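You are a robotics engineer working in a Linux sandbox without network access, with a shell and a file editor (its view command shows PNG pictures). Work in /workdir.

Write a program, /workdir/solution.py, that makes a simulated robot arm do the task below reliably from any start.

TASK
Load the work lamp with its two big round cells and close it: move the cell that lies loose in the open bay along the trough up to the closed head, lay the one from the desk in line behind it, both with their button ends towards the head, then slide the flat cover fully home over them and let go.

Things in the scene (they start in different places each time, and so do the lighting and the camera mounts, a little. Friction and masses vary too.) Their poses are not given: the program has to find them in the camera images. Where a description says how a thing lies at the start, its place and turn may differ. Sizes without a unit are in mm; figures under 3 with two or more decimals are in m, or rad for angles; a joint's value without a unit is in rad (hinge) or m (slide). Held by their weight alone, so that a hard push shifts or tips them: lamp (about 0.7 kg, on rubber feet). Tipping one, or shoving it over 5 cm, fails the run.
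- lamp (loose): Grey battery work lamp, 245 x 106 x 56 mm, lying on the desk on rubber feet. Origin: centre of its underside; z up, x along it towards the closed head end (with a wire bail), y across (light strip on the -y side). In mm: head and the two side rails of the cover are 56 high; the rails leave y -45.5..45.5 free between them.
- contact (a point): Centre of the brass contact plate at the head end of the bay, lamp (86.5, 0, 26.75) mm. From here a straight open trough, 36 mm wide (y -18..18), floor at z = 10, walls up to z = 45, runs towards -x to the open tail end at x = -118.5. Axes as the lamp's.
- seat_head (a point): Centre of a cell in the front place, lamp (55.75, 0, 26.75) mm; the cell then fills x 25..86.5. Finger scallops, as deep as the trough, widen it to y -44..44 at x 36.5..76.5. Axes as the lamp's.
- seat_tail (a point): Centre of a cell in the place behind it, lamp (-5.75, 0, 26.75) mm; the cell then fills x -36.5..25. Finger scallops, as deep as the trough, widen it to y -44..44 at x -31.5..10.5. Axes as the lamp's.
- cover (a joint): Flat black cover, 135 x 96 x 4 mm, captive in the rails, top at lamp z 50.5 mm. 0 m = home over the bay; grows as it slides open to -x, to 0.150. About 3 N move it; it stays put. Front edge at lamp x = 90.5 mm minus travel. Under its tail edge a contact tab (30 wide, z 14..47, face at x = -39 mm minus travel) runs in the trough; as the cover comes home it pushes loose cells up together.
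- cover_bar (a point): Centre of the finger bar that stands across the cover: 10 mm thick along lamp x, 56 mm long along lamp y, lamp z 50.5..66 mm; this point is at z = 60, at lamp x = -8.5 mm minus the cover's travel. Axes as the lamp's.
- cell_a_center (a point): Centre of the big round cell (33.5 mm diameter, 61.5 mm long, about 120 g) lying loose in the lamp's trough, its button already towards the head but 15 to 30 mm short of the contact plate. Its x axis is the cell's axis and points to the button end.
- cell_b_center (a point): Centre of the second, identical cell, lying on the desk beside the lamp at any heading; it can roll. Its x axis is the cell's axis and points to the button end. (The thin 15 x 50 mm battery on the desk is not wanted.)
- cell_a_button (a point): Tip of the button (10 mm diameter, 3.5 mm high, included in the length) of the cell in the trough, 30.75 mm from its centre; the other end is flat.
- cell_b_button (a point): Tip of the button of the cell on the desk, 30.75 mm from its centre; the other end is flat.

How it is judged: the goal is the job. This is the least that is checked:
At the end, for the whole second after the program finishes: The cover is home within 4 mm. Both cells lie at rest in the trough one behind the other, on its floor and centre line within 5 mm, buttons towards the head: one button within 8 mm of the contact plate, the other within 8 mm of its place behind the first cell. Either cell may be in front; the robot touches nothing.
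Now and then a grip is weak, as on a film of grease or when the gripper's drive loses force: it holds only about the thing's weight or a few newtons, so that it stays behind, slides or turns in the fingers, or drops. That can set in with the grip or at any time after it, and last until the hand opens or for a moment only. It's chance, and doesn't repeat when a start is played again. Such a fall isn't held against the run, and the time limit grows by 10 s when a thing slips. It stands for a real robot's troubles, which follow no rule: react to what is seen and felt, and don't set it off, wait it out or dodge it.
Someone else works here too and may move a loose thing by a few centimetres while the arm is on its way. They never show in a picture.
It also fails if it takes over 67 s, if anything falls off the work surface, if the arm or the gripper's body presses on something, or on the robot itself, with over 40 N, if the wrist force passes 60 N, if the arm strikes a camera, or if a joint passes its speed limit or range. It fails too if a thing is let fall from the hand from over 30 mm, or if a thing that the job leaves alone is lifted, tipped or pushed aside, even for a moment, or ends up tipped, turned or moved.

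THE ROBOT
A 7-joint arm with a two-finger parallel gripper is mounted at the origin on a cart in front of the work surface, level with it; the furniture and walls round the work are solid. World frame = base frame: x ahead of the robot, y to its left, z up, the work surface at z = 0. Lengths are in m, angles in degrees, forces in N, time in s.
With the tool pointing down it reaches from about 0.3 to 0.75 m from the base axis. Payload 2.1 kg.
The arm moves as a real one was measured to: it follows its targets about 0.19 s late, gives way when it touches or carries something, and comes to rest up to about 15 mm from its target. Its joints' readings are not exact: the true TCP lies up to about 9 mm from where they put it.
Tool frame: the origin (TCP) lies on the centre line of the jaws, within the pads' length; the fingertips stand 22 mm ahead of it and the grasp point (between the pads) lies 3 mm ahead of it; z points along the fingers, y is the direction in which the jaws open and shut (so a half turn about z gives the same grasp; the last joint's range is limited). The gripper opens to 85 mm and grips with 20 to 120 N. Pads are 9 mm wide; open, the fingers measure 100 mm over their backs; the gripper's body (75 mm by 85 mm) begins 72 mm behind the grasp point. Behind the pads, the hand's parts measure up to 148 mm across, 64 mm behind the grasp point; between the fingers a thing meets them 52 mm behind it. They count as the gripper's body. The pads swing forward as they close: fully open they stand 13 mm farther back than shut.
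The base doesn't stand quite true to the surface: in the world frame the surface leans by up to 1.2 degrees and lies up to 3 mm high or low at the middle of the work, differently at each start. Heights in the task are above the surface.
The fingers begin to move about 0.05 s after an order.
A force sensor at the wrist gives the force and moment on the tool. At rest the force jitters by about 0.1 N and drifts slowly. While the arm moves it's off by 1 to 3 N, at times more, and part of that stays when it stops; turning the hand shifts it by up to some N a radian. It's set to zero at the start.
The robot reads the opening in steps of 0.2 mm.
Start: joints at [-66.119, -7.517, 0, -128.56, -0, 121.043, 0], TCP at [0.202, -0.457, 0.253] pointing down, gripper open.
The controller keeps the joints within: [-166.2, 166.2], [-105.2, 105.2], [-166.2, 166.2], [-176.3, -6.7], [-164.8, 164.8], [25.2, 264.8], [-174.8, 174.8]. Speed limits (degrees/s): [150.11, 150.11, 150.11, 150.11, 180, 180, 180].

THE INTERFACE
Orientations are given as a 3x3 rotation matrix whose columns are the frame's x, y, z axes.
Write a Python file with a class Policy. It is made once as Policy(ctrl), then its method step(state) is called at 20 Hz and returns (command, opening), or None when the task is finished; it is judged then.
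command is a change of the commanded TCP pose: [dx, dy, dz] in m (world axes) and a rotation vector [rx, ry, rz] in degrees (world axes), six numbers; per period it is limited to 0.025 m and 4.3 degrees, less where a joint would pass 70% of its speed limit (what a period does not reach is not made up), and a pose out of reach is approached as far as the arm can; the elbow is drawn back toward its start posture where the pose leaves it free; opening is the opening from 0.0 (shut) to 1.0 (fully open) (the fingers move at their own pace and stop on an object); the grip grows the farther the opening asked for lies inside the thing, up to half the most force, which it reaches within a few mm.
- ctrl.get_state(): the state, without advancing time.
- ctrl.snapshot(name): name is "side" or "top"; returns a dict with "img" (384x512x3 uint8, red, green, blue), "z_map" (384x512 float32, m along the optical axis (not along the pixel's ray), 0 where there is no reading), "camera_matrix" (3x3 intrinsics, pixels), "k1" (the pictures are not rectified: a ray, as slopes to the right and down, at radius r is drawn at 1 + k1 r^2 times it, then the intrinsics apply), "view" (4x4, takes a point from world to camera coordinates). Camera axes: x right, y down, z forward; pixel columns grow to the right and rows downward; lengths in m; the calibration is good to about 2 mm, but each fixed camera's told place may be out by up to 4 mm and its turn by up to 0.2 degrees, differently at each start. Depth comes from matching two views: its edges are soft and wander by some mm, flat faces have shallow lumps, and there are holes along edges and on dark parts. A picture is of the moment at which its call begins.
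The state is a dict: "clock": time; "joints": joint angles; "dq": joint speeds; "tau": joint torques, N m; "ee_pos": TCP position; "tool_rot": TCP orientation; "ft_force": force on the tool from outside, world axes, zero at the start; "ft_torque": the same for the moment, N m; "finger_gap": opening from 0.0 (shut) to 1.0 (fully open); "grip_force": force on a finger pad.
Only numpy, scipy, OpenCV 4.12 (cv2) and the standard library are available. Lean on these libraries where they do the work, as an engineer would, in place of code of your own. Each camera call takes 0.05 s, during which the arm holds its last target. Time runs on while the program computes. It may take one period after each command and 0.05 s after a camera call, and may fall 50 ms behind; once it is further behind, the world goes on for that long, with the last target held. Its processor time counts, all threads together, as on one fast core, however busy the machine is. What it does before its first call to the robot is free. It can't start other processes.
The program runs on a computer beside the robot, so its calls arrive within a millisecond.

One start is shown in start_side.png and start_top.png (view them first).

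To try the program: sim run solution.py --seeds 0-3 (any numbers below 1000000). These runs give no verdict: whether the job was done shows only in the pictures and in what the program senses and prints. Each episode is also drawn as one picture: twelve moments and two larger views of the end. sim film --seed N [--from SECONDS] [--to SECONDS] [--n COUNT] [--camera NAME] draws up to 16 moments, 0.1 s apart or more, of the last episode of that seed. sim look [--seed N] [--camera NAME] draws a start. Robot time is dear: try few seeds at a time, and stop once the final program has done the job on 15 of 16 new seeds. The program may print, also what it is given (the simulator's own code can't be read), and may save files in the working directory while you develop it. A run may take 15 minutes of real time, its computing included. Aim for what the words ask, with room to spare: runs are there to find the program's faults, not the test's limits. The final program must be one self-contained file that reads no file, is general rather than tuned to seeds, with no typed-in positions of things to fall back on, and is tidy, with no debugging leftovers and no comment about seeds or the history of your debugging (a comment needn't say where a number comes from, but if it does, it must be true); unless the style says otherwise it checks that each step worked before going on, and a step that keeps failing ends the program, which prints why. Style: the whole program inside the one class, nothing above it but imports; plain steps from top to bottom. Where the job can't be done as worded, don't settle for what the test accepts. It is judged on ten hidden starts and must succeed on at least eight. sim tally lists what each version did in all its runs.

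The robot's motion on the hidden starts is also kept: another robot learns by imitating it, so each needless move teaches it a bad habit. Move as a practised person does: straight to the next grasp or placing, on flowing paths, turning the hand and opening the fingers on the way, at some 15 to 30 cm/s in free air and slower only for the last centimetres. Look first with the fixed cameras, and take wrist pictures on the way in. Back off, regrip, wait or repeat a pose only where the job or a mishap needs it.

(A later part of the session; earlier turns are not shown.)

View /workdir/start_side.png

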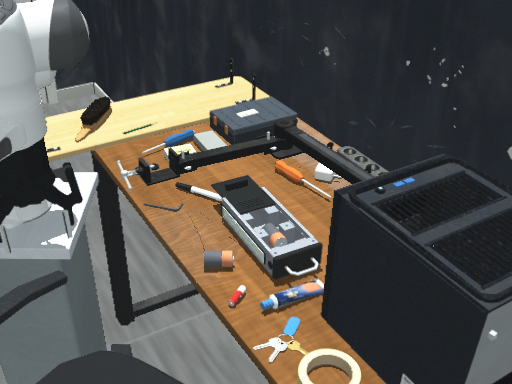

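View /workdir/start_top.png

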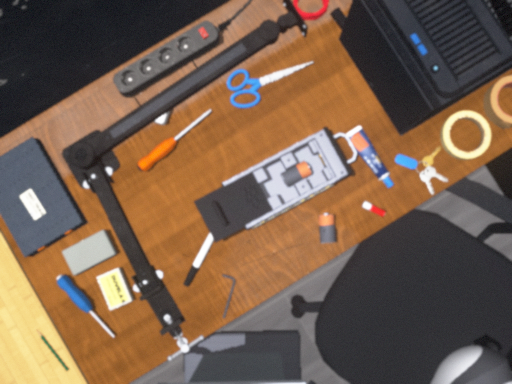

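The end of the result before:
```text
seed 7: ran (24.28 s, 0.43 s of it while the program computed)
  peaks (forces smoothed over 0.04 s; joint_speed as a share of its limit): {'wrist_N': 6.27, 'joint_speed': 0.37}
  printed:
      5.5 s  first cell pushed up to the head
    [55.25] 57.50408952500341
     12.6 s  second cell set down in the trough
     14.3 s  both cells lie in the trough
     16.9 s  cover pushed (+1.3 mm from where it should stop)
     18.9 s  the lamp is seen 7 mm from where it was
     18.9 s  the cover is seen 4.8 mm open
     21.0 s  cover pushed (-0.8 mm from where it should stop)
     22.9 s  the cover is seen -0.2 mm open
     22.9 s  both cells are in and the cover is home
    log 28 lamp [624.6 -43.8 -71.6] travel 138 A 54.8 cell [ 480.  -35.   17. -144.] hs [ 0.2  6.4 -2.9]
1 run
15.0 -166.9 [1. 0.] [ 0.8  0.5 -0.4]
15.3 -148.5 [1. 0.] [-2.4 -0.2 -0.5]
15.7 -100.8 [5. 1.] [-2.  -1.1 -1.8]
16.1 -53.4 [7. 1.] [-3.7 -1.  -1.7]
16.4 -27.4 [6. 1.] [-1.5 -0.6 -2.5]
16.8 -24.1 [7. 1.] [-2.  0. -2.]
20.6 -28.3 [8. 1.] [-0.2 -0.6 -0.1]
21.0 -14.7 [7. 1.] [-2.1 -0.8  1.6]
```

```bash
cd /workdir && cat -n solution.py | sed -n 1,480p
```

```bash
cd /workdir && cat -n solution.py | sed -n '481,$p'; cat devtail.py ed.py lg.py
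```

```text
     1	from collections import deque
     2	from types import SimpleNamespace
     3	
     4	import cv2
     5	import numpy as np
     6	from scipy import ndimage
     7	from scipy.interpolate import BSpline
     8	from scipy.optimize import least_squares
     9	from scipy.signal import find_peaks
    10	from scipy.spatial.transform import Rotation
    11	from scipy.special import expit
    12	
    13	
    14	class Policy:
    15	    """Loads the work lamp with its two cells and closes it; work() lists the steps.
    16	
    17	    Lengths are in mm, angles in degrees, forces in N. Places are in the desk frame (the world frame laid on
    18	    the work surface as the top camera sees it) or, where said, in the lamp's. A pose of the hand is
    19	    (x, y, z, yaw) of the TCP with the tool pointing down.
    20	    """
    21	
    22	    RADIUS, HALF_LENGTH = 16.75, 30.75   # of a cell
    23	    BAND = 5.5                           # from a cell's centre to where its grey turns to copper
    24	    SEAT_X, SEAT_Z = 55.75, 26.75        # centre of the front cell in the lamp
    25	    CAUGHT_X = 49.25                     # its lamp x when its shoulder meets the end of a front scallop
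    26	    COVER_EDGE, BAR_BACK = 90.5, -13.5   # lamp x, with the cover home
    27	    CAP_X = 116.5                        # lamp x where the light head ends in a black cap
    28	    TIP, HALF_TIP = 22.0, 6.5            # fingertips ahead of the TCP; half their width where they push
    29	    FIRM_GRIP = 15.0
    30	    GRASP_DEPTH = 9.0                    # a held cell's axis ahead of the TCP
    31	    PERIOD, SPEED, ACCELERATION = 0.05, 250.0, 600.0
    32	    TRIES = 4
    33	
    34	    class Failed(Exception):
    35	        """A step of the job could not be done."""
    36	
    37	    def __init__(self, ctrl):
    38	        cv2.setNumThreads(1)
    39	        self.ctrl = ctrl
    40	        self.body_map, self.cover_map = self.lamp_maps()
    41	        self.rays = {}
    42	        self.desk_rot, self.desk_origin = np.eye(3), np.zeros(3)
    43	        self.side_shift = np.zeros(3)    # puts the side camera's pictures in line with the top camera's
    44	        self.hand_shift = np.zeros(3)    # true TCP less the TCP that the joints give
    45	        self.hand_sightings = []
    46	        self.forces, self.rest_force = deque(maxlen=5), np.zeros(3)
    47	        self.last_look = 0.0
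    48	        self.job = self.work()
    49	
    50	    def step(self, state):
    51	        self.sense(state)
    52	        self.forces.append(self.force)
    53	        try:
    54	            next(self.job)
    55	        except StopIteration:
    56	            return None
    57	        except self.Failed as reason:
    58	            print(f"Stopped at {self.clock:.1f} s: {reason}")
    59	            return None
    60	        return self.servo(), self.opening / 85
    61	
    62	    # ------------------------------------------------------------------ the job
    63	
    64	    def work(self):
    65	        self.survey()
    66	        yield from self.seat_first_cell()
    67	        yield from self.load_second_cell()
    68	        yield from self.close_cover()
    69	        self.report("both cells are in and the cover is home")
    70	
    71	    def report(self, text):
    72	        print(f"{self.clock:5.1f} s  {text}")
    73	
    74	    def survey(self):
    75	        """Find the desk, the lamp and both cells before moving."""
    76	        top = self.look("top")
    77	        self.level_desk(top)
    78	        self.lamp, self.travel, _, misfit = self.find_lamp(top, [520, 0], 240, np.arange(-180, 180, 8), 144)
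    79	        if misfit > 10:
    80	            raise self.Failed("the lamp is not to be seen")
    81	        self.lamp[:2] += self.match_lamp(top, self.lamp)
    82	        self.travel = self.cover_travel(top)
    83	        self.lamp_is_sure = True
    84	        loaded = self.cells_in_trough(top)
    85	        self.cell = self.find_cell(top)
    86	        if len(loaded) != 1 or self.cell is None:
    87	            raise self.Failed("there is not one cell in the trough and one on the desk")
    88	        self.first_x = loaded[0]
    89	        self.clutter = self.points_beside_cell(top)
    90	        side = self.look("side")
    91	        self.align_side(side)
    92	        self.side_excess = np.mean([x - self.first_x for x in self.centres_in_trough(side, self.first_x - 10)] or 0)
    93	        self.start_servo()
    94	
    95	    def seat_first_cell(self):
    96	        """Bring the cell in the trough up to the head, unless it is there."""
    97	        for _ in range(self.TRIES + 1):
    98	            if self.first_is_home():
    99	                return
   100	            move_it = self.push_first_cell if self.first_x < self.CAUGHT_X - 4 else self.free_first_cell
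   101	            if not (yield from move_it()):
   102	                self.report("it is not clear where the first cell has stopped; taking a look")
   103	                yield from self.stand_aside()
   104	        if not self.first_is_home():
   105	            raise self.Failed("the first cell won't go up to the head")
   106	
   107	    def push_first_cell(self):
   108	        """Push the loose cell along the trough with the fingertips. Returns whether it is clear where it stopped."""
   109	        height, behind = 31 + self.TIP, self.HALF_LENGTH + self.HALF_TIP
   110	        self.opening = 0
   111	        while not (yield from self.move(*self.way_to(self.at_lamp(-27, 0, 95), 45), end_speed=60,
   112	                                        stop=self.watch_fingers_and_lamp)):
   113	            pass
   114	        if not self.hand_sightings:
   115	            raise self.Failed("the side camera can't make out the fingers")
   116	        # Two tips a little apart keep the cell square. It tends to the -y wall, so the push leans the other way.
   117	        self.opening = 9
   118	        lean = np.append(self.turn(self.lamp[2])[:, 1] * 1.0, 0.4)
   119	        self.tare()
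   120	        if (yield from self.move(self.at_lamp(-26, 0, height), self.at_lamp(-12, 0, height),
   121	                                 speed=70, end_speed=35, stop=lambda: self.load() > 6)):
   122	            self.tare()
   123	            yield from self.move(self.at_lamp(self.first_x - behind, 0, height),
   124	                                 self.at_lamp(self.CAUGHT_X - behind - 2, 0, height) + lean,
   125	                                 speed=35, end_speed=20, stop=lambda: self.load() > 4)
   126	            yield from self.move(self.at_lamp(self.SEAT_X - behind + 18, 0, height) + lean, speed=20, end_speed=20,
   127	                                 stop=lambda: self.felt()[0] < -2.3 or self.load() > 6)
   128	        self.ease_off()
   129	        x, _, z = self.to_lamp(self.tcp)
   130	        seen = []
   131	        if self.CAUGHT_X - 8 < x + behind < self.SEAT_X + 8 and abs(z - height) < 6 and self.felt()[0] < -2:
   132	            seen = self.centres_in_trough(self.look("side"), self.CAUGHT_X - 10) - self.side_excess
   133	        if len(seen):
   134	            # It has stopped at the contact plate, or with its shoulder caught on the end of a front scallop.
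   135	            self.first_x = seen[-1]
   136	            self.first_x = self.SEAT_X if self.first_is_home() else self.CAUGHT_X
   137	            self.report("first cell pushed up to the head" if self.first_is_home() else "the first cell has caught")
   138	            print(seen, x+behind)
   139	            if self.lamp_is_sure:
   140	                # The touch tells the hand's place along the side camera's ray better than depth does.
   141	                along_lamp = self.side_ray @ self.turn(self.lamp[2])[:, 0]
   142	                self.correct_hand(self.side_ray * (self.first_x - behind - x) / along_lamp)
   143	        yield from self.back_out(92)
   144	        return len(seen) > 0
   145	
   146	    def free_first_cell(self):
   147	        """Take the caught cell by its front half, which centres it, and slide it home. Returns whether it went."""
   148	        went = False
   149	        if (yield from self.grasp(lambda: (self.at_lamp(self.first_x + 4, 0, self.SEAT_Z + 13), 50))):
   150	            x, _, z = self.to_lamp(self.tcp)
   151	            self.tare()
   152	            yield from self.move(self.at_lamp(x + 22, 0.5, z), speed=20,
   153	                                 stop=lambda: self.felt()[0] < -3 or self.to_lamp(self.tcp)[0] > x + 9)
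   154	            self.ease_off()
   155	            went = 3.5 < self.to_lamp(self.tcp)[0] - x < 9 and self.grip > self.FIRM_GRIP
   156	        yield from self.let_go(to=50)
   157	        if went:
   158	            self.first_x = self.SEAT_X
   159	            self.report("first cell freed and slid up to the head")
   160	        return went
   161	
   162	    def load_second_cell(self):
   163	        """Lay the other cell behind the first, and end behind the cover's bar, from where the bay can be seen."""
   164	        for _ in range(self.TRIES + 1):
   165	            yield from self.seat_first_cell()
   166	            if (yield from self.pick_cell()) and (yield from self.lay_cell()):
   167	                if self.is_loaded((yield from self.go_behind_bar())):
   168	                    self.report("both cells lie in the trough")
   169	                    return
   170	                self.report("the cells are not seen to lie as they should")
   171	            if not (yield from self.find_cell_again()):
   172	                yield from self.go_behind_bar()
   173	                return
   174	        raise self.Failed("the second cell could not be laid in the trough")
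   175	
   176	    def pick_cell(self):
   177	        """Grasp the second cell round its middle. Returns whether it is in the hand."""
   178	        if self.opening_for_cell() is None:
   179	            yield from self.pull_cell_clear()
   180	            return False
   181	        held = (yield from self.grasp(self.plan_grasp, self.watch_cell)) and self.holds_cell()
   182	        if not held:
   183	            self.report("the fingers did not get hold of the cell")
   184	        return held
   185	
   186	    def pull_cell_clear(self):
   187	        """Take a cell that lies too close to something by its ends, and set it down farther off."""
   188	        self.report("no room for the fingers beside the cell; drawing it clear")
   189	        *centre, heading = self.cell
   190	        yaw = min(heading + 90 + 180 * np.arange(-2, 2), key=lambda a: abs(a - self.bearing(centre)))
   191	        pose = np.array([*centre[:2], centre[2] + self.GRASP_DEPTH - 2, yaw])
   192	        if (yield from self.grasp(lambda: (pose, 80), shut_to=48)):
   193	            along, across, z = self.clutter_round_cell()
   194	            crowded = (abs(along) < 40) & (abs(across) < 70) & (z > 10)
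   195	            away = np.append(self.turn(heading)[:, 1], 0) * -np.sign(across[crowded].sum()) * 35
   196	            yield from self.move(pose + [0, 0, 12, 0], pose + away + [0, 0, 12, 0], speed=100)
   197	            yield from self.put_on_desk()
   198	        else:
   199	            yield from self.let_go(to=80)
   200	
   201	    def grasp(self, plan, watch=None, shut_to=22):
   202	        """Go to the pose that plan() gives with the opening it gives, anew whenever watch() is true, and grip.
   203	        Returns whether the fingers got down there and closed on something."""
   204	        arrived = False
   205	        while not arrived:
   206	            pose, opening = plan()
   207	
   208	            def on_the_way():
   209	                if self.tcp[2] > 72 or self.opening >= opening:
   210	                    self.opening = opening
   211	                return watch is not None and watch()
   212	
   213	            arrived = yield from self.move(*self.way_to(pose + [0, 0, 45, 0], 45), end_speed=70, stop=on_the_way)
   214	        self.opening = opening
   215	        self.tare()
   216	        deadline = self.clock + 1.6
   217	        if (yield from self.move(pose, speed=70, stop=lambda: self.load() > 5)):
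   218	            while np.linalg.norm(pose[:3] - self.tcp) > 3 and self.load() < 5 and self.clock < deadline:
   219	                yield
   220	        if self.load() > 5:
   221	            self.ease_off(rise=3)
   222	        if self.tcp[2] - pose[2] > 9:
   223	            return False
   224	        self.opening = shut_to
   225	        yield from self.await_fingers()
   226	        return self.gap > shut_to + 5
   227	
   228	    def lay_cell(self):
   229	        """Carry the held cell to the gap between the first cell and the cover, and set it on the trough's floor.
   230	        Returns whether it lies there."""
   231	        pickup, seated = self.goal.copy(), self.tcp[2] - self.cell[2] + self.SEAT_Z
   232	
   233	        def weak_over_desk():
   234	            return self.grip < self.FIRM_GRIP and np.linalg.norm(self.tcp[:2] - pickup[:2]) < 30 and pickup[2] < 32
   235	
   236	        def interrupted():
   237	            return not self.holds_cell() or weak_over_desk()
   238	
   239	        arrived = False
   240	        while not arrived and not interrupted():
   241	            x = (self.first_x - self.HALF_LENGTH + self.COVER_EDGE - self.travel) / 2 + 1
   242	            above = self.at_lamp(x, 0, seated + 56, self.laying_yaw)
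   243	            arrived = yield from self.move(*self.way_to(above, 20), end_speed=50,
   244	                                           stop=lambda: interrupted() or self.watch_lamp())
   245	        if arrived and (yield from self.enter_trough(seated)):
   246	            self.report("second cell set down in the trough")
   247	            yield from self.let_go(to=50)
   248	            return True
   249	        if not self.holds_cell():
   250	            self.report("the cell has slipped out of the fingers")
   251	            return False
   252	        if arrived:
   253	            self.report("the cell does not go into the trough; putting it back for a new grip")
   254	            yield from self.move(*self.way_to(pickup + [0, 0, 30, 0], 70), end_speed=50)
   255	        else:
   256	            self.report("the grip has gone weak; putting the cell back for a new one")
   257	            self.ease_off()
   258	            yield from self.move(np.append(pickup[:2], [min(self.goal[2], pickup[2] + 25), self.goal[3]]), end_speed=50)
   259	        yield from self.put_on_desk()
   260	        return False
   261	
   262	    def enter_trough(self, seated):
   263	        """Lower the held cell to the trough's floor. If it is stopped on the way, the height tells by what:
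   264	        the cover's edge behind it is met sooner than the first cell in front. Returns whether it got down."""
   265	        for _ in range(self.TRIES + 1):
   266	            yield from self.lower_cell(seated)
   267	            if not self.holds_cell() or self.tcp[2] < seated + 16:
   268	                return self.holds_cell()
   269	            on_cover = self.tcp[2] > seated + 37
   270	            self.report(f"the cell rests on the {'cover' if on_cover else 'first cell'}; moving it along")
   271	            x, y, z = self.to_lamp(self.tcp)
   272	            yield from self.move(self.at_lamp(x, 0, z + 5), self.at_lamp(x + (4 if on_cover else -4), 0, z + 5), speed=40)
   273	            yield from self.pause(0.25)
   274	        return False
   275	
   276	    def lower_cell(self, rest):
   277	        """Lower the held cell until it is borne, which should be with the TCP at the height rest.
   278	        It gives way sideways, so that the trough's edges guide it in."""
   279	        self.tare()
   280	        borne, deadline = 0, self.clock + 5
   281	        while borne < 2 and self.tcp[2] > rest - 8 and self.gap > 27 and self.clock < deadline:
   282	            _, sideways, up = self.felt()
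   283	            give = self.give_way()
   284	            if up > 3:
   285	                if self.tcp[2] < rest + 5:
   286	                    break
   287	                borne += abs(sideways) < up / 2
   288	                self.ease_off()
   289	                self.glide(0, 2 * give, 0)
   290	            else:
   291	                astray = np.linalg.norm(self.goal[:2] - self.tcp[:2]) > 3 and 42 < self.tcp[2] - rest < 58
   292	                self.glide(0, give, -np.clip(3 * (self.goal[2] - rest), 16, 20 if astray else 50))
   293	            yield
   294	        self.steer_sideways = True
   295	        self.ease_off()
   296	
   297	    def put_on_desk(self):
   298	        """Set the held cell down, and keep the fingers close round it until it can't roll away."""
   299	        yield from self.lower_cell(self.RADIUS + self.GRASP_DEPTH)
   300	        self.opening = self.gap + 6
   301	        yield from self.pause(0.6)
   302	        yield from self.let_go(to=min(self.gap + 8, 85))
   303	
   304	    def let_go(self, to):
   305	        self.opening = to
   306	        deadline = self.clock + 0.5
   307	        while self.gap < to - 8 and self.clock < deadline:
   308	            yield
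   309	
   310	    def find_cell_again(self):
   311	        """After a mishap, see where the second cell has come to rest. Returns False if that is in its place."""
   312	        self.opening = max(self.opening, 46)
   313	        yield from self.move(np.append(self.tcp[:2], [max(self.goal[2], 105), self.goal[3]]))
   314	        for camera in ("side", "top"):
   315	            if camera == "top":
   316	                yield from self.stand_aside()
   317	            seen, deadline = None, self.clock + 0.7
   318	            while self.clock < deadline:
   319	                view = self.look(camera)
   320	                if camera == "top" and self.is_loaded(view):
   321	                    self.report("the cell has fallen into its place")
   322	                    return False
   323	                before, seen = seen, self.find_cell(view)
   324	                if seen is None and camera == "top":
   325	                    seen = self.find_cell(view, on_lamp=True)
   326	                if seen is not None and before is not None:
   327	                    if np.linalg.norm(seen[:3] - before[:3]) < 4:
   328	                        self.cell = seen
   329	                        if camera == "top":
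   330	                            self.clutter = self.points_beside_cell(view)
   331	                        return True
   332	                    deadline = self.clock + 0.7
   333	                yield from self.pause(0.2)
   334	        raise self.Failed("the second cell is not to be found lying anywhere")
   335	
   336	    def go_behind_bar(self):
   337	        """Bring the shut fingers over the cover behind its bar. Returns a top view taken there."""
   338	        if self.goal[2] < 85:
   339	            yield from self.move(np.append(self.goal[:2], [85, self.goal[3]]), end_speed=150)
   340	        while True:
   341	            behind = self.at_lamp(self.BAR_BACK - self.travel - self.HALF_TIP - 14, 0, 98)
   342	            if (yield from self.move(*self.way_to(behind, 22), end_speed=50, stop=self.shut_when_clear)):
   343	                top = self.look("top")
   344	                if not self.update_lamp(top):
   345	                    return top
   346	
   347	    def close_cover(self):
   348	        """Push the cover home by its bar, withdraw, and see that it is shut."""
   349	        for attempt in range(self.TRIES):
   350	            if attempt or not self.first_is_home():
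   351	                if self.travel > 100:
   352	                    yield from self.seat_first_cell()
   353	                yield from self.go_behind_bar()
   354	            yield from self.push_cover(firmer=attempt)
   355	            self.travel = self.cover_travel((yield from self.stand_aside()))
   356	            self.report(f"the cover is seen {self.travel:.1f} mm open")
   357	            if self.travel < 2.5:
   358	                return
   359	        raise self.Failed("the cover won't go home")
   360	
   361	    def push_cover(self, firmer):
   362	        """One push, with the fingertips behind the bar; firmer adds to the force and the reach that end it."""
   363	        height, home = 56.5 + self.TIP, self.BAR_BACK - self.HALF_TIP
   364	        start, drag = home - self.travel, []
   365	
   366	        def at_home():
   367	            # The lamp slides under little more than the cover's drag, so a small rise in force must do.
   368	            short, push = home - self.to_lamp(self.tcp)[0], -self.felt()[0]
   369	            usual = np.median(drag[-8:] or 3)
   370	            if short > 2.5:
   371	                drag.append(push)
   372	                return push > (usual + 2.5 + firmer if short < 12 and len(drag) > 8 else 10)
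   373	            return short < -1 - firmer or push > usual + 1.3 + firmer
   374	
   375	        self.tare()
   376	        if not (yield from self.move(self.at_lamp(start - 14, 0, height), self.at_lamp(start + 2, 0, height),
   377	                                     speed=55, end_speed=40, stop=lambda: self.felt()[2] > 4)):
   378	            if self.tcp[2] < 50.5 + self.TIP + 10:   # the tips have met the cover's top
   379	                self.correct_hand([0, 0, 50.5 + self.TIP - self.tcp[2]])
   380	                yield from self.move(self.at_lamp(start - 6, 0, height), self.at_lamp(start + 2, 0, height),
   381	                                     speed=40, end_speed=40)
   382	            else:
   383	                yield from self.back_out(100)
   384	                return
   385	        self.steer_sideways = False
   386	        if self.travel > 20:
   387	            yield from self.move(self.at_lamp(home - 12, 0, height), speed=120, end_speed=22, stop=at_home)
   388	        yield from self.move(self.at_lamp(home + 14, 0, height), speed=22, stop=at_home)
   389	        self.steer_sideways = True
   390	        self.ease_off()
   391	        short = home - self.to_lamp(self.tcp)[0]
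   392	        self.report(f"cover pushed ({-short:+.1f} mm from where it should stop)")
   393	        self.travel = np.clip(short, 0, self.travel)
   394	        yield from self.back_out(100)
   395	
   396	    def back_out(self, height):
   397	        """Draw the fingers back from what they have pushed, and up."""
   398	        x, y, z = self.to_lamp(self.goal[:3])
   399	        yield from self.move(self.at_lamp(x - 9, y, z + 3), self.at_lamp(x - 9, y, height), end_speed=150)
   400	
   401	    def stand_aside(self):
   402	        """Withdraw the hand towards the base, where it does not hide the lamp. Returns a top view."""
   403	        middle = self.from_lamp([-20, 0, 0])[:2]
   404	        aside = middle * (1 - 180 / np.linalg.norm(middle))
   405	        yield from self.move(*self.way_to(np.append(aside, [150, self.goal[3]]), 0))
   406	        yield from self.pause(0.2)
   407	        top = self.look("top")
   408	        self.update_lamp(top)
   409	        return top
   410	
   411	    # ------------------------------------------------------------------ planning and checks
   412	
   413	    def at_lamp(self, x, y, z, yaw=None):
   414	        """A pose at a place in the lamp's frame, jaws across the trough, turned as near as can be to yaw."""
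   415	        yaw = self.goal[3] if yaw is None else yaw
   416	        return np.append(self.from_lamp([x, y, z]), yaw + self.wrap(2 * (self.lamp[2] - yaw)) / 2)
   417	
   418	    def way_to(self, end, drop):
   419	        """Control points of an arch that clears the lamp and comes straight down on end from drop above it."""
   420	        start = self.goal
   421	        distance = np.linalg.norm(end[:2] - start[:2])
   422	        if distance < 15 and abs(end[3] - start[3]) < 15 and start[2] > end[2]:
   423	            return [end]
   424	        top = max(end[2] + drop, 108)
   425	        over = np.append(end[:2], [top, end[3]])
   426	        if start[2] > top - 25:
   427	            return [over, end]
   428	        rise = np.append(start[:2], [top, start[3]])
   429	        return [(start + rise) / 2, rise, over, end] if start[2] < 70 else [rise, over, end]
   430	
   431	    def plan_grasp(self):
   432	        """The pose and opening for the second cell; also picks the hand's turn for laying it, button to the head."""
   433	        *centre, heading = self.cell
   434	        options = []
   435	        for yaw in heading + 180 * np.arange(-2, 3):
   436	            for laying in yaw + self.wrap(self.lamp[2] - heading) + 360 * np.arange(-1, 2):
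   437	                if max(abs(self.bearing(centre) - yaw), abs(self.bearing(self.lamp) - laying)) < 160:   # last joint
   438	                    options.append((abs(yaw - self.goal[3]) + abs(laying - yaw), yaw, laying))
   439	        _, yaw, self.laying_yaw = min(options)
   440	        return np.array([*centre[:2], centre[2] + self.GRASP_DEPTH, yaw]), self.opening_for_cell() or 44
   441	
   442	    def clutter_round_cell(self):
   443	        """What the top camera last saw apart from the second cell: along its axis, across it, and height."""
   444	        return ((self.clutter - [*self.cell[:2], 0]) @ self.turn(self.cell[3])).T
   445	
   446	    def opening_for_cell(self):
   447	        """The widest opening at which the fingers have room beside the second cell; None if there is none."""
   448	        if self.cell[2] > self.RADIUS:
   449	            return 50
   450	        along, across, z = self.clutter_round_cell()
   451	        beside = (abs(along) < 14) & (abs(across) > self.RADIUS + 2)
   452	        for opening in (62, 53, 44):
   453	            tips, backs = (abs(across) < opening / 2 + 11) & (z > 11), (abs(across) < opening / 2 + 16) & (z > 28)
   454	            if (beside & (tips | backs)).sum() < 5:
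   455	                return opening
   456	        return None
   457	
   458	    def first_is_home(self):
   459	        return self.first_x > self.SEAT_X - 3.5
   460	
   461	    def holds_cell(self):
   462	        return 27 < self.gap < 2 * self.RADIUS + 2
   463	
   464	    def is_loaded(self, top):
   465	        found = self.cells_in_trough(top)
   466	        return (len(found) == 2 and found[1] > self.SEAT_X - 12
   467	                and found[0] - self.HALF_LENGTH > self.COVER_EDGE - self.travel - 6)
   468	
   469	    def shut_when_clear(self):
   470	        if self.tcp[2] > 72:
   471	            self.opening = 0
   472	
   473	    def look_is_due(self, interval):
   474	        return self.clock - self.last_look > interval - 0.01
   475	
   476	    def watch_lamp(self):
   477	        """Look at the lamp now and then. Returns whether it has been moved."""
   478	        return self.look_is_due(0.4) and self.update_lamp(self.look("top"))
   479	
   480	    def watch_fingers_and_lamp(self):
```

```text
   481	        """On the way in to the lamp, also measure the hand against it."""
   482	        near = np.linalg.norm(self.tcp - self.from_lamp([-27, 0, 100])) < 120
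   483	        if near and self.gap < 1 and self.clock - self.last_sighting > 0.25:
   484	            self.last_sighting = self.clock
   485	            shift = self.find_fingers(self.look("side", timed=False))
   486	            if shift is not None:
   487	                self.hand_sightings.append(self.hand_shift + shift)
   488	                self.hand_shift = np.median(self.hand_sightings[-3:], axis=0)
   489	            return False
   490	        return self.watch_lamp()
   491	
   492	    def watch_cell(self):
   493	        """Look at the second cell now and then, from the side as the arm hides it from above.
   494	        Returns whether it has been moved."""
   495	        if self.cell[2] > self.RADIUS or not self.look_is_due(0.3):
   496	            return False
   497	        seen = self.find_cell(self.look("side"))
   498	        if seen is None or (np.linalg.norm(seen[:2] - self.cell[:2]) < 8 and abs(self.wrap(seen[3] - self.cell[3])) < 18):
   499	            return False
   500	        self.report("the cell has been moved")
   501	        self.cell = seen
   502	        return True
   503	
   504	    def update_lamp(self, top):
   505	        """Follow the lamp and its first cell in a top view.
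   506	        Returns whether it has moved enough to call for a new path."""
   507	        yaws = self.lamp[2] + np.arange(-18, 19, 6)
   508	        lamp, _, seen, misfit = self.find_lamp(top, self.lamp[:2], 56, yaws, self.travel)
   509	        if seen < 0.2 or misfit > 9:
   510	            return False
   511	        well_seen = seen > 0.5
   512	        if well_seen:
   513	            lamp[:2] += self.match_lamp(top, lamp)
   514	        change = np.linalg.norm(lamp[:2] - self.lamp[:2]) + abs(lamp[2] - self.lamp[2])
   515	        moved = change > (2.5 if well_seen else 12) or (well_seen and not self.lamp_is_sure)
   516	        if moved:
   517	            self.report(f"the lamp is seen {change:.0f} mm from where it was")
   518	            self.lamp, self.lamp_is_sure = lamp, well_seen
   519	        if well_seen and self.travel > 100:
   520	            self.first_x = max((x for x in self.cells_in_trough(top) if x > 15), default=self.first_x)
   521	        return moved
   522	
   523	    # ------------------------------------------------------------------ motion
   524	
   525	    def sense(self, state):
   526	        self.clock, self.force = state["clock"], np.array(state["ft_force"])
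   527	        self.tcp = (np.array(state["ee_pos"]) * 1000 - self.desk_origin) @ self.desk_rot + self.hand_shift
   528	        self.tool = self.desk_rot.T @ state["tool_rot"]
   529	        self.gap, self.grip = state["finger_gap"] * 85, state["grip_force"]
   530	
   531	    def tare(self):
   532	        self.rest_force = np.mean(self.forces, axis=0)
   533	
   534	    def felt(self):
   535	        """Force on the hand since tare(), along the lamp's axes."""
   536	        return (self.force - self.rest_force) @ self.turn(self.lamp[2])
   537	
   538	    def load(self):
   539	        return np.linalg.norm(self.felt())
   540	
   541	    def correct_hand(self, shift):
   542	        """Take a touch as proof that the hand is not quite where it was thought to be, and stop there."""
   543	        self.hand_shift = self.hand_shift + shift
   544	        self.tcp = self.tcp + shift
   545	        self.ease_off()
   546	
   547	    def start_servo(self):
   548	        self.sense(self.ctrl.get_state())
   549	        self.goal = np.append(self.tcp, self.bearing(self.tool[:, 0]))
   550	        self.velocity = np.zeros(4)
   551	        self.sent = np.append(self.goal, [0, 0])   # the pose commanded so far, with its tilt about x and y
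   552	        self.queue = deque([self.sent] * 3, maxlen=3)
   553	        self.model, self.model_rate, self.trim = self.sent.copy(), np.zeros(6), np.zeros(6)
   554	        self.sliding, self.last_goal = np.zeros(2), self.goal.copy()
   555	        self.steer_sideways = True
   556	        self.served, self.opening, self.last_sighting = self.clock, self.gap, 0.0
   557	
   558	    def servo(self):
   559	        """The command that brings the hand to self.goal. The arm is modelled as a delay and a damped spring;
   560	        what it falls short of that model, mostly by friction, is added to the command."""
   561	        self.sense(self.ctrl.get_state())
   562	        radial = self.turn(self.bearing(self.tcp))
   563	        swing = np.append(radial[:, 1], [0, 0, 0])   # the arm is quicker round its base
   564	        damping = np.diag([13.5, 13.5, 13.5, 9, 9, 9]) - 4.5 * np.outer(swing, swing)
   565	        for _ in range(round((self.clock - self.served) / self.PERIOD)):
   566	            for _ in range(5):
   567	                self.model_rate += (85 * (self.queue[0] - self.model) - damping @ self.model_rate) * self.PERIOD / 5
   568	                self.model += self.model_rate * self.PERIOD / 5
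   569	            self.queue.append(self.queue[-1])
   570	            self.served += self.PERIOD
   571	        lean = Rotation.from_matrix(self.tool) * Rotation.from_euler("xz", [180, self.model[3]], degrees=True).inv()
   572	        tilt_x, tilt_y, twist = lean.as_rotvec(degrees=True)
   573	        reached = np.r_[self.tcp - self.hand_shift, self.model[3] + twist, tilt_x, tilt_y]
   574	        change = self.model - reached - self.trim
   575	        if not self.steer_sideways:
   576	            across = self.turn(self.lamp[2])[:, 1]
   577	            change[:3] -= across * (change[:3] @ across)
   578	        pace = np.linalg.norm(self.model_rate[:4] * [1, 1, 1, 3])
   579	        limit = np.array([18, 18, 18, 3, 3, 3])
   580	        gain = np.array([0.35, 0.35, 0.35, 0.15, 0.1, 0.1]) / (1 + (pace / 130) ** 2)
   581	        self.trim = np.clip(self.trim + gain * change, -limit, limit)
   582	        lead = (damping[:3, :3] - 9 * np.eye(3)) / 85 @ self.velocity[:3]   # evens out the lag
   583	        moved, self.last_goal = (self.goal - self.last_goal)[:3] @ radial, self.goal.copy()
   584	        self.sliding = np.clip(self.sliding + np.array([moved[0] - 0.26 * moved[2], -moved[2]]) / 5, -1, 1)
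   585	        outwards, downwards = self.sliding
   586	        friction = np.append(radial @ [3.4 * outwards + 2.6 * downwards, 0, -1.9 * outwards], [0, 0, 0])
   587	        change = np.r_[self.goal[:3] + lead - self.hand_shift, self.goal[3], 0, 0] + self.trim + friction - self.sent
   588	        change[:3] *= 24 / max(np.linalg.norm(change[:3]), 24)
   589	        change[3:] *= 4.2 / max(np.linalg.norm(change[3:]), 4.2)
   590	        before, self.sent = self.sent, self.sent + change
   591	        self.queue[-1] = self.sent - friction
   592	        old, new = (Rotation.from_euler("zxy", pose[3:], degrees=True) for pose in (before, self.sent))
   593	        return np.append(self.desk_rot @ change[:3] / 1000, self.desk_rot @ (new * old.inv()).as_rotvec(degrees=True))
   594	
   595	    def move(self, *poses, speed=SPEED, end_speed=0.0, stop=None):
   596	        """Glide along the spline with these control poses, carrying on from the present velocity.
   597	        Returns True at its end, False as soon as stop() is true."""
   598	        scale = np.array([1, 1, 1, 3.5])   # mm of path per unit, which bounds the rate of turning too
   599	        now = np.linalg.norm(self.velocity * scale)
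   600	        lead = min(0.12, 0.4 * np.linalg.norm((poses[0] - self.goal) * scale) / max(now, 1))
   601	        control = np.array([self.goal, *([self.goal + lead * self.velocity] if now > 1 else []), *poses])
   602	        degree = min(2, len(control) - 1)
   603	        knots = np.r_[[0] * degree, np.linspace(0, 1, len(control) - degree + 1), [1] * degree]
   604	        path = BSpline(knots, control * scale, degree)(np.linspace(0, 1, 120))
   605	        steps = np.linalg.norm(np.diff(path, axis=0), axis=1) + 1e-6
   606	        along = np.append(0, np.cumsum(steps))
   607	        tangent = np.diff(path, axis=0) / steps[:, None]
   608	        bend = np.linalg.norm(np.diff(tangent, axis=0), axis=1) / steps[1:]
   609	        limit = np.r_[speed, np.clip(np.sqrt(1.3 * self.ACCELERATION / (bend + 1e-9)), min(speed, 60), speed), end_speed]
   610	        braking = limit ** 2 + 2 * self.ACCELERATION * along
   611	        limit = np.sqrt(np.maximum(np.minimum.accumulate(braking[::-1])[::-1] - 2 * self.ACCELERATION * along, 0))
   612	        done = 0.0
   613	        while done < along[-1]:
   614	            if stop is not None and stop():
   615	                return False
   616	            span = self.PERIOD + min(self.ctrl.get_state()["clock"] - self.clock, self.PERIOD)
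   617	            allowed = np.interp(done + now * span / 2, along, limit)
   618	            now = max(min(now + self.ACCELERATION * span, allowed), 12)
   619	            done += now * span
   620	            heading = tangent[min(np.searchsorted(along, done), len(tangent)) - 1]
   621	            self.goal = np.array([np.interp(done, along, column) for column in path.T]) / scale
   622	            self.velocity = heading * (now if done < along[-1] else min(now, end_speed)) / scale
   623	            yield
   624	        return True
   625	
   626	    def glide(self, *velocity):
   627	        """Advance the goal for one period at a velocity given along the lamp's axes."""
   628	        self.velocity = np.append(self.turn(self.lamp[2]) @ velocity, 0)
   629	        self.goal = self.goal + self.velocity * self.PERIOD
   630	
   631	    def give_way(self):
   632	        """The speed across the lamp that yields to a force from the side; the servo does not resist it."""
   633	        sideways = self.felt()[1]
   634	        self.steer_sideways = abs(sideways) < 1.5
   635	        return np.clip(6 * (sideways - np.clip(sideways, -1.5, 1.5)), -15, 15)
   636	
   637	    def ease_off(self, rise=0):
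   638	        """Stop pressing: make the place where the hand is its goal."""
   639	        self.goal = np.append(self.tcp + [0, 0, rise], self.goal[3])
   640	        self.velocity = np.zeros(4)
   641	
   642	    def pause(self, seconds):
   643	        until = self.clock + seconds - 0.01
   644	        while self.clock < until:
   645	            yield
   646	
   647	    def await_fingers(self):
   648	        """Wait until the fingers have stopped."""
   649	        gaps = deque([np.inf], maxlen=3)
   650	        yield from self.pause(0.15)
   651	        while abs(gaps[0] - self.gap) > 0.5:
   652	            gaps.append(self.gap)
   653	            yield
   654	
   655	    # ------------------------------------------------------------------ geometry
   656	
   657	    @staticmethod
   658	    def turn(yaw):
   659	        c, s = np.cos(np.radians(yaw)), np.sin(np.radians(yaw))
   660	        return np.array([[c, -s, 0], [s, c, 0], [0, 0, 1]])
   661	
   662	    @staticmethod
   663	    def bearing(p):
   664	        return np.degrees(np.arctan2(p[1], p[0]))
   665	
   666	    @staticmethod
   667	    def wrap(angle):
   668	        return (angle + 180) % 360 - 180
   669	
   670	    def from_lamp(self, p, lamp=None):
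   671	        x, y, yaw = self.lamp if lamp is None else lamp
   672	        return np.asarray(p) @ self.turn(yaw).T + [x, y, 0]
   673	
   674	    def to_lamp(self, p, lamp=None):
   675	        x, y, yaw = self.lamp if lamp is None else lamp
   676	        return (p - np.array([x, y, 0])) @ self.turn(yaw)
   677	
   678	    @staticmethod
   679	    def lamp_maps():
   680	        """Heights of the lamp's body and of its cover when home, on a 1 mm grid, as soft as the depth pictures."""
   681	        x, y = np.mgrid[-300:301, -100:101]
   682	        y = abs(y)
   683	        body = np.where((x > 90.5) | (y > 45.5), 56.0, 45.0) * ((abs(x) < 122.5) & (y < 53.5))
   684	        body[(x < 86.5) & (y < 18.5)] = 0
   685	        body[(x > -118.5) & (x < 86.5) & (y < 18.5)] = 10
   686	        body[((abs(x - 56.5) < 20) | (abs(x + 10.5) < 21.5)) & (y < 44.5)] = 10
   687	        cover = 50.5 * ((abs(x - 23) < 67.5) & (y < 48.5))
   688	        cover[(abs(x + 8.5) < 5) & (y < 28.5)] = 66
   689	        return ndimage.gaussian_filter(body, 2), ndimage.gaussian_filter(cover, 2)
   690	
   691	    def lamp_height(self, p, travel):
   692	        """Height of the empty lamp under points given in its frame."""
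   693	        x, y = p[..., 0] + 300, p[..., 1] + 100
   694	        return np.maximum(ndimage.map_coordinates(self.body_map, [x, y], order=1),
   695	                          ndimage.map_coordinates(self.cover_map, [x + travel, y], order=1))
   696	
   697	    # ------------------------------------------------------------------ cameras
   698	
   699	    def look(self, name, timed=True):
   700	        """Take a picture; its points are in the desk frame, NaN where there is no reading."""
   701	        shot = self.ctrl.snapshot(name)
   702	        if timed:
   703	            self.last_look = self.clock
   704	        matrix, lens = np.array(shot["camera_matrix"], float), np.array([shot["k1"], 0, 0, 0])
   705	        depth = np.where(shot["z_map"] > 0, shot["z_map"] * 1000, np.nan)
   706	        if name not in self.rays:
   707	            pixels = np.indices(depth.shape, float)[::-1].reshape(2, -1).T
   708	            slopes = cv2.undistortPoints(pixels[:, None].copy(), matrix, lens).reshape(*depth.shape, 2)
   709	            self.rays[name] = np.dstack([slopes, np.ones(depth.shape)])
   710	        rot, shift = shot["view"][:3, :3], shot["view"][:3, 3] * 1000
   711	        eye = (-shift @ rot - self.desk_origin) @ self.desk_rot + (self.side_shift if name == "side" else 0)
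   712	        rot = rot @ self.desk_rot
   713	        points = (self.rays[name] * depth[..., None]).reshape(-1, 3) @ rot + eye
   714	        return SimpleNamespace(img=shot["img"].astype(np.float32), points=points.reshape(*depth.shape, 3),
   715	                               eye=eye, rot=rot, matrix=matrix, k1=shot["k1"])
   716	
   717	    @staticmethod
   718	    def sample(view, picture, p):
   719	        """Values of a picture where the points p (rows x columns x 3) are drawn."""
   720	        cam = (p - view.eye) @ view.rot.T
   721	        slope = cam[..., :2] / cam[..., 2:]
   722	        slope *= 1 + view.k1 * (slope ** 2).sum(-1, keepdims=True)
   723	        pixels = slope * np.diag(view.matrix)[:2] + view.matrix[:2, 2]
   724	        return cv2.remap(picture, pixels.astype(np.float32), None, cv2.INTER_LINEAR)
   725	
   726	    def match(self, view, place, u, v, pattern, reach):
   727	        """Find a light and dark pattern (NaN: anything), drawn on the grid u, v of the plane that place() maps
   728	        to the desk frame. Returns its shift along u and v, and the correlation."""
   729	        step = u[1] - u[0]
   730	        n = round(reach / step)
< truncated lines 251-262 >
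...= least_squares(lambda k: p[:, :2] @ k[:2] + k[2] - p[:, 2], np.zeros(3), loss="cauchy", f_scale=3).x
   743	        self.desk_rot = Rotation.from_rotvec([b, -a, 0]).as_matrix()
   744	        self.desk_origin = np.array([0, 0, c])
   745	        top.points = (top.points - self.desk_origin) @ self.desk_rot
   746	        top.eye = (top.eye - self.desk_origin) @ self.desk_rot
   747	        top.rot = top.rot @ self.desk_rot
   748	
   749	    @staticmethod
   750	    def tall(view):
   751	        """Mask of the pixels on or next to the arm and other tall things."""
   752	        return cv2.dilate((view.points[..., 2] > 100).astype(np.uint8), np.ones((11, 11), np.uint8))
   753	
   754	    def low_points(self, top):
   755	        return top.points[(self.tall(top) == 0) & (top.points[..., 2] > -15)]
   756	
   757	    def points_beside_cell(self, top):
   758	        p = self.low_points(top)
   759	        along, across, _ = ((p - self.cell[:3]) @ self.turn(self.cell[3])).T
   760	        return p[(abs(along) > self.HALF_LENGTH + 6) | (abs(across) > self.RADIUS + 6)]
   761	
   762	    def find_lamp(self, top, centre, reach, yaws, travel):
   763	        """Search for the lamp in a top view, then fit it closely.
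   764	        Returns (x, y, yaw), the cover's travel, the share of the lamp that was seen and the mean misfit."""
   765	        p = self.low_points(top)
   766	        p = p[(abs(p[:, :2] - centre) < reach + 220).all(1)]
   767	        cell, corner = 5.0, np.asarray(centre) - reach - 230
   768	        size = int(2 * (reach + 230) / cell) + 1
   769	        heights = np.full(size * size, np.nan, np.float32)
   770	        heights[((p[:, :2] - corner) // cell).astype(int) @ [size, 1]] = p[:, 2]
   771	        probes = np.mgrid[-200:141:15, -67.5:68:15, :1].reshape(3, -1).T
   772	        expected = self.lamp_height(probes, travel).astype(np.float32)
   773	        places = (np.mgrid[-reach:reach:8, -reach:reach:8].reshape(2, -1).T + centre - corner) // cell
   774	        best = (np.inf, None)
   775	        for yaw in yaws:
   776	            offsets = np.round((probes @ self.turn(yaw).T)[:, :2] / cell)
   777	            index = (places @ [size, 1]).astype(int)[:, None] + (offsets @ [size, 1]).astype(int)
   778	            cost = np.nan_to_num(np.minimum(abs(heights[index] - expected), 35), nan=10).mean(1)
   779	            if cost.min() < best[0]:
   780	                best = cost.min(), [*(corner + (places[cost.argmin()] + 0.5) * cell), yaw, travel]
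   781	        guess = np.array(best[1])
   782	        x, y, _ = self.to_lamp(p, guess[:3]).T
   783	        tail = min(-122.5, -44.5 - travel) - 20
   784	        on_cells = (abs(y) < 22) & (x > self.COVER_EDGE - travel + 12) & (x < 85)
   785	        on_light_strip = (y < -48) & (x > -115) & (x < 85)
   786	        p = p[(x > tail) & (x < 132) & (abs(y) < 68) & ~on_cells & ~on_light_strip]
   787	        if len(p) < 100:
   788	            return guess[:3], travel, 0.0, np.inf
   789	
   790	        def misfit(q):
   791	            return np.append(self.lamp_height(self.to_lamp(p, q[:3]), q[3]) - p[:, 2], q[3] - travel)
   792	
   793	        fit = least_squares(misfit, guess, loss="soft_l1", f_scale=5, ftol=1e-4, max_nfev=12)
   794	        pixel_area = (top.eye[2] / top.matrix[0, 0]) ** 2
   795	        return fit.x[:3], fit.x[3], len(p) * pixel_area / ((132 - tail) * 116), abs(fit.fun).mean()
   796	
   797	    def cover_travel(self, top):
   798	        """The cover's travel: roughly from depth, then closely from where its dark plate ends."""
   799	        rough = self.find_lamp(top, self.lamp[:2], 16, [self.lamp[2]], self.travel)[1]
   800	        x, y = np.meshgrid(np.arange(-90, 140, 0.25), np.r_[-40:-22, 23:41])
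   801	        light = self.sample(top, top.img, self.from_lamp(np.dstack([x, y, np.full(x.shape, 52)]))).mean((0, 2))
   802	        slope = ndimage.gaussian_filter1d(light, 5, order=1)
   803	        front, tail, cap = (x[0, np.argmax(sign * slope * (abs(x[0] - at) < 9))] for at, sign in
   804	                            ((self.COVER_EDGE - rough, 1), (self.COVER_EDGE - 135 - rough, -1), (self.CAP_X, -1)))
   805	        if rough > 10:
   806	            return self.COVER_EDGE - front
   807	        return self.COVER_EDGE - (front + tail + 135) / 2 + cap - self.CAP_X
   808	
   809	    def match_lamp(self, view, lamp):
   810	        """How far in x and y the lamp's light and dark faces appear from where the pose lamp puts them."""
   811	        def place(a, b):
   812	            return self.from_lamp(np.dstack([a, b, np.full(a.shape, 56)]), lamp)
   813	
   814	        # The lamp drawn on the plane of its rails and head; lower faces are displaced towards the camera.
   815	        eye = self.to_lamp(view.eye, lamp)
   816	        lean_x, lean_y = eye[:2] / eye[2]
   817	        u, v = np.arange(-200, 130.0), np.arange(-62, 63.0)
   818	        x, y = np.meshgrid(u, v, indexing="ij")
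   819	        pattern = np.full(x.shape, 0.3)
   820	        pattern[(abs(x - 11 * lean_x + 20) < 102) & (abs(y) < 45.5)] = np.nan
   821	        pattern[(x > -122.5) & (x < 90.5) & (y < -53.5)] = np.nan
   822	        pattern[(abs(x - 11 * lean_x + 75) < 43.5) & (abs(y - 11 * lean_y) > 18) & (abs(y) < 45.5)] = 1
   823	        pattern[(abs(x - 5.5 * lean_x - 23 + self.travel) < 67.5) & (abs(y - 5.5 * lean_y) < 48)] = 0
   824	        pattern[(x > self.CAP_X) & (x < 123) & (abs(y) < 53.5)] = 0
   825	        pattern[(x > -118.5) & (x <= self.CAP_X) & (abs(y) < 53.5) & ((abs(y) > 45.5) | (x > 90.5))] = 1
   826	        pattern[self.sample(view, self.tall(view), place(x, y)) > 0] = np.nan
   827	        shift, score = self.match(view, place, u, v, pattern, 22)
   828	        if score < 0.4:
   829	            raise self.Failed("the lamp's faces can't be made out")
   830	        return self.turn(lamp[2])[:2, :2] @ shift
   831	
   832	    def align_side(self, side):
   833	        """Shift the side camera so that it sees the desk and the lamp where the top camera does."""
   834	        x, y, z = self.to_lamp(side.points[::2, ::2].reshape(-1, 3)).T
   835	        rise = -np.median(z[(abs(x) < 150) & (abs(y) > 70) & (abs(y) < 170) & (abs(z) < 14)])
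   836	        side.eye[2] += rise
   837	        self.side_shift = np.append(-self.match_lamp(side, self.lamp), rise)
   838	        side.eye[:2] += self.side_shift[:2]
   839	
   840	    def find_fingers(self, side):
   841	        """Where the side camera sees the shut hand, less self.tcp; None if it can't be made out.
   842	        The light pads fix it across the camera's ray, the depth of the gripper's round body along it."""
   843	        u, v = np.arange(-16, 16.1, 0.5), np.arange(-47, 19.1, 0.5)
   844	        y, z = np.meshgrid(u, v, indexing="ij")
   845	        pattern = np.where((z > -4) & (abs(y) > 8), np.nan, 0)
   846	        pattern[(z > -33) & (abs(y) < 8) & (abs(y) > 1.5)] = 1
   847	        self.side_ray = ray = (self.tcp - side.eye) / np.linalg.norm(self.tcp - side.eye)
   848	        face = -4.5 * np.sign(ray @ self.tool[:, 0])
   849	        shift, score = self.match(side, lambda a, b: self.tcp + np.dstack([np.full(a.shape, face), a, b]) @ self.tool.T,
   850	                                  u, v, pattern, 20)
   851	        offset = self.tool[:, 1:] @ shift
   852	        body = self.tcp + offset - 144 * self.tool[:, 2]
   853	        away, across, up = ((side.points.reshape(-1, 3) - body) @ self.turn(self.bearing(ray))).T
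   854	        on_body = (abs(across) < 18) & (abs(away) < 70) & (abs(up) < 12)
   855	        if score < 0.6 or on_body.sum() < 30:
   856	            return None
   857	        farther = np.median(away[on_body] + np.sqrt(37.5 ** 2 - across[on_body] ** 2))
   858	        return offset + ray * farther / np.hypot(*ray[:2])
   859	
   860	    def bands(self, view, start, axis, length):
   861	        """Distances along a line on top of cells at which grey turns to copper."""
   862	        along, across = np.meshgrid(np.arange(0, length, 0.5), np.arange(-4, 5))
   863	        sideways = np.cross([0, 0, 1], axis)
   864	        colour = self.sample(view, view.img, start + along[..., None] * axis + across[..., None] * sideways).mean(0)
   865	        warmth = (colour[:, 0] - colour[:, 2]) / colour.sum(1).mean()
   866	        slope = ndimage.gaussian_filter1d(warmth, 4, order=1)
   867	        return find_peaks(slope, height=0.005, distance=40)[0] * 0.5
   868	
   869	    def centres_in_trough(self, view, beyond):
   870	        """Lamp x of the cells whose bands show in the trough beyond a given x, buttons to the head; tail first."""
   871	        start = self.from_lamp([beyond, 0, self.SEAT_Z + self.RADIUS])
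   872	        return beyond - self.BAND + self.bands(view, start, self.turn(self.lamp[2])[:, 0], 72 - beyond)
   873	
   874	    def cells_in_trough(self, top):
   875	        """Lamp x of the cells that lie flat in the open trough with their buttons to the head, tail first."""
   876	        x, y, z = self.to_lamp(self.low_points(top)).T
   877	
   878	        def lies_flat(middle):
   879	            ridge = z[(abs(x - middle) < 9) & (abs(y) < 6)]
   880	            return len(ridge) > 8 and abs(np.median(ridge) - self.SEAT_Z - self.RADIUS + 1) < 6
   881	
   882	        centres = self.centres_in_trough(top, self.COVER_EDGE - self.travel)
   883	        return [c for c in centres if lies_flat(c - 16) and lies_flat(c + 12)]
   884	
   885	    def find_cell(self, view, on_lamp=False):
   886	        """The second cell, lying on the desk or else on the lamp, as (x, y, z, heading); None if none is seen."""
   887	        p = view.points
   888	        raised = (p[..., 2] > 17) & (p[..., 2] < (100 if on_lamp else 45))
   889	        local = self.to_lamp(p[raised])
   890	        x, y, z = local.T
   891	        over_lamp = (abs(y) < 62) & (x > -55 - self.travel) & (x < 135)
   892	        if on_lamp:
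   893	            first = (abs(y) < self.RADIUS + 3) & (abs(x - self.SEAT_X) < self.HALF_LENGTH + 2)
   894	            raised[raised] = over_lamp & (z > np.maximum(self.lamp_height(local, self.travel), 42 * first) + 12)
   895	        else:
   896	            raised[raised] = ~over_lamp & (np.hypot(x, y) < 450)
   897	        raised = cv2.morphologyEx(raised.astype(np.uint8), cv2.MORPH_CLOSE, np.ones((2, 2), np.uint8))
   898	        count, labels, stats, _ = cv2.connectedComponentsWithStats(
   899	            cv2.morphologyEx(raised & np.isfinite(p[..., 2]), cv2.MORPH_OPEN, np.ones((5, 5), np.uint8)))
   900	        fits = [self.fit_cell(p[labels == i], view.img[labels == i], on_lamp)
   901	                for i in range(1, count) if 150 < stats[i, cv2.CC_STAT_AREA] < 750]
   902	        misfit, centre, axis = min(fits, key=lambda fit: fit[0], default=(np.inf, None, None))
   903	        if misfit > (5 if on_lamp else 3.8):
   904	            return None
   905	        band = self.bands(view, centre + (self.BAND - 10) * axis + [0, 0, self.RADIUS], axis, 20)
   906	        if len(band) and not on_lamp:
   907	            centre = centre + (band[0] - 10) * axis
   908	        return np.append(centre, self.bearing(axis))
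   909	
   910	    def fit_cell(self, p, colour, aloft):
   911	        """Fit a grey and copper cylinder to coloured points; unless aloft, it lies flat on the desk.
   912	        Returns the misfit, its centre and its axis."""
   913	        copper = np.clip(((colour[:, 0] - colour[:, 2]) / (colour.sum(1) + 20) - 0.05) / 0.15, 0, 1)
   914	        if not 0.04 < copper.mean() < 0.75:
   915	            return np.inf, None, None
   916	        way = np.average(p, 0, copper) - np.average(p, 0, 1 - copper)
   917	
   918	        def pose(k):
   919	            z, pitch = k[3:] if aloft else (self.RADIUS, 0)
   920	            return np.array([*k[:2], z]), self.turn(k[2]) @ [np.cos(np.radians(pitch)), 0, np.sin(np.radians(pitch))]
   921	
   922	        def misfit(k):
   923	            centre, axis = pose(k)
   924	            along = (p - centre) @ axis
   925	            radial = np.linalg.norm(p - centre - np.outer(along, axis), axis=1) - self.RADIUS
   926	            tint = (expit((along - self.BAND) / 1.5) - copper) * expit((24 - along) / 2)
   927	            return np.r_[np.maximum(radial, abs(along + 1.75) - 29), 8 * tint]
   928	
   929	        guess = [*p.mean(0)[:2], self.bearing(way), *([p[:, 2].mean() - 13, 0] if aloft else [])]
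   930	        fit = least_squares(misfit, guess, loss="soft_l1", f_scale=3, ftol=1e-3, max_nfev=15)
   931	        return np.sqrt(2 * fit.cost / len(p)), *pose(fit.x)

import pickle as _pk, os as _os, time as _t
_Base = Policy
class _Rec:
    def __init__(s,c): s.c=c; s.sn=[]
    def get_state(s): return s.c.get_state()
    def snapshot(s,n):
        st=s.c.get_state(); r=s.c.snapshot(n); s.sn.append((n,st,dict(r,z_map=r['z_map'].astype('f4')))) if len(s.sn)<44 else None; return r
class Policy(_Base):
    def __init__(s,c):
        s.log=[]; super().__init__(_Rec(c))
    def find_fingers(s,v):
        r=super().find_fingers(v); print('   fingers %.1f'%s.clock, None if r is None else (r+s.hand_shift).round(1), s.to_lamp(s.tcp).round()); return r
    def step(s,st):
        t=_t.process_time(); r=super().step(st)
        if hasattr(s,'goal'):
            s.log.append(dict(t=s.clock,st=st,tcp=s.tcp.copy(),goal=s.goal.copy(),lag=s.model[:3]-s.trim[:3]+s.hand_shift,sent=s.sent.copy(),model=s.model.copy(),trim=s.trim.copy(),f=s.felt(),lamp=s.lamp.copy(),travel=s.travel,hs=s.hand_shift.copy(),cell=s.cell.copy(),cpu=_t.process_time()-t,op=s.opening))
        if r is None:
            k=len(_os.listdir('/workdir/logs')); print('log',k,'lamp',s.log[0]['lamp'].round(1),'travel %.0f'%s.log[0]['travel'],'A %.1f'%s.first_x,'cell',s.cell.round(),'hs',s.hand_shift.round(1))
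            _pk.dump((s.log,s.ctrl.sn),open(f'/workdir/logs/{k}.pkl','wb'))
        return r
import re
s=open('solution.py').read()
def rep(a,b,n=1):
    global s
    assert s.count(a)>=1,a
    s=s.replace(a,b)
def method(name,new):
    global s
    m=re.search(r'    def %s\(.*?(?=\n    def |\n    @|\n    # ---|\Z)'%name,s,re.S);assert m,name
    s=s[:m.start()]+new.strip('\n')+'\n'+s[m.end():]
def save(): open('solution.py','w').write(s)
import pickle,sys,numpy as np
from solution import Policy as P
np.set_printoptions(suppress=True,linewidth=200,precision=1,formatter={'float':'{:5.1f}'.format})
log,sn=pickle.load(open(f'logs/{sys.argv[1]}.pkl','rb'))
a,b=float(sys.argv[2]),float(sys.argv[3]);n=int(sys.argv[4]) if len(sys.argv)>4 else 1
from scipy.spatial.transform import Rotation as Ro
for l in [l for l in log if a<=l['t']<=b][::n]:
    R=P.turn(l['lamp'][2]);o=np.r_[l['lamp'][:2],0];T=l['st']['tool_rot']
    print('%5.2f'%l['t'],'g',(l['goal'][:3]-o)@R,'p',(l['tcp']-o)@R,'yaw %4.1f'%(P.wrap(2*(P.bearing(T[:,0])-l['lamp'][2]))/2),'tr',l['trim'][:3]@R,'f',l['f'],'%4.1f %2.0f'%(l['st']['finger_gap']*85,l['st']['grip_force']))
```

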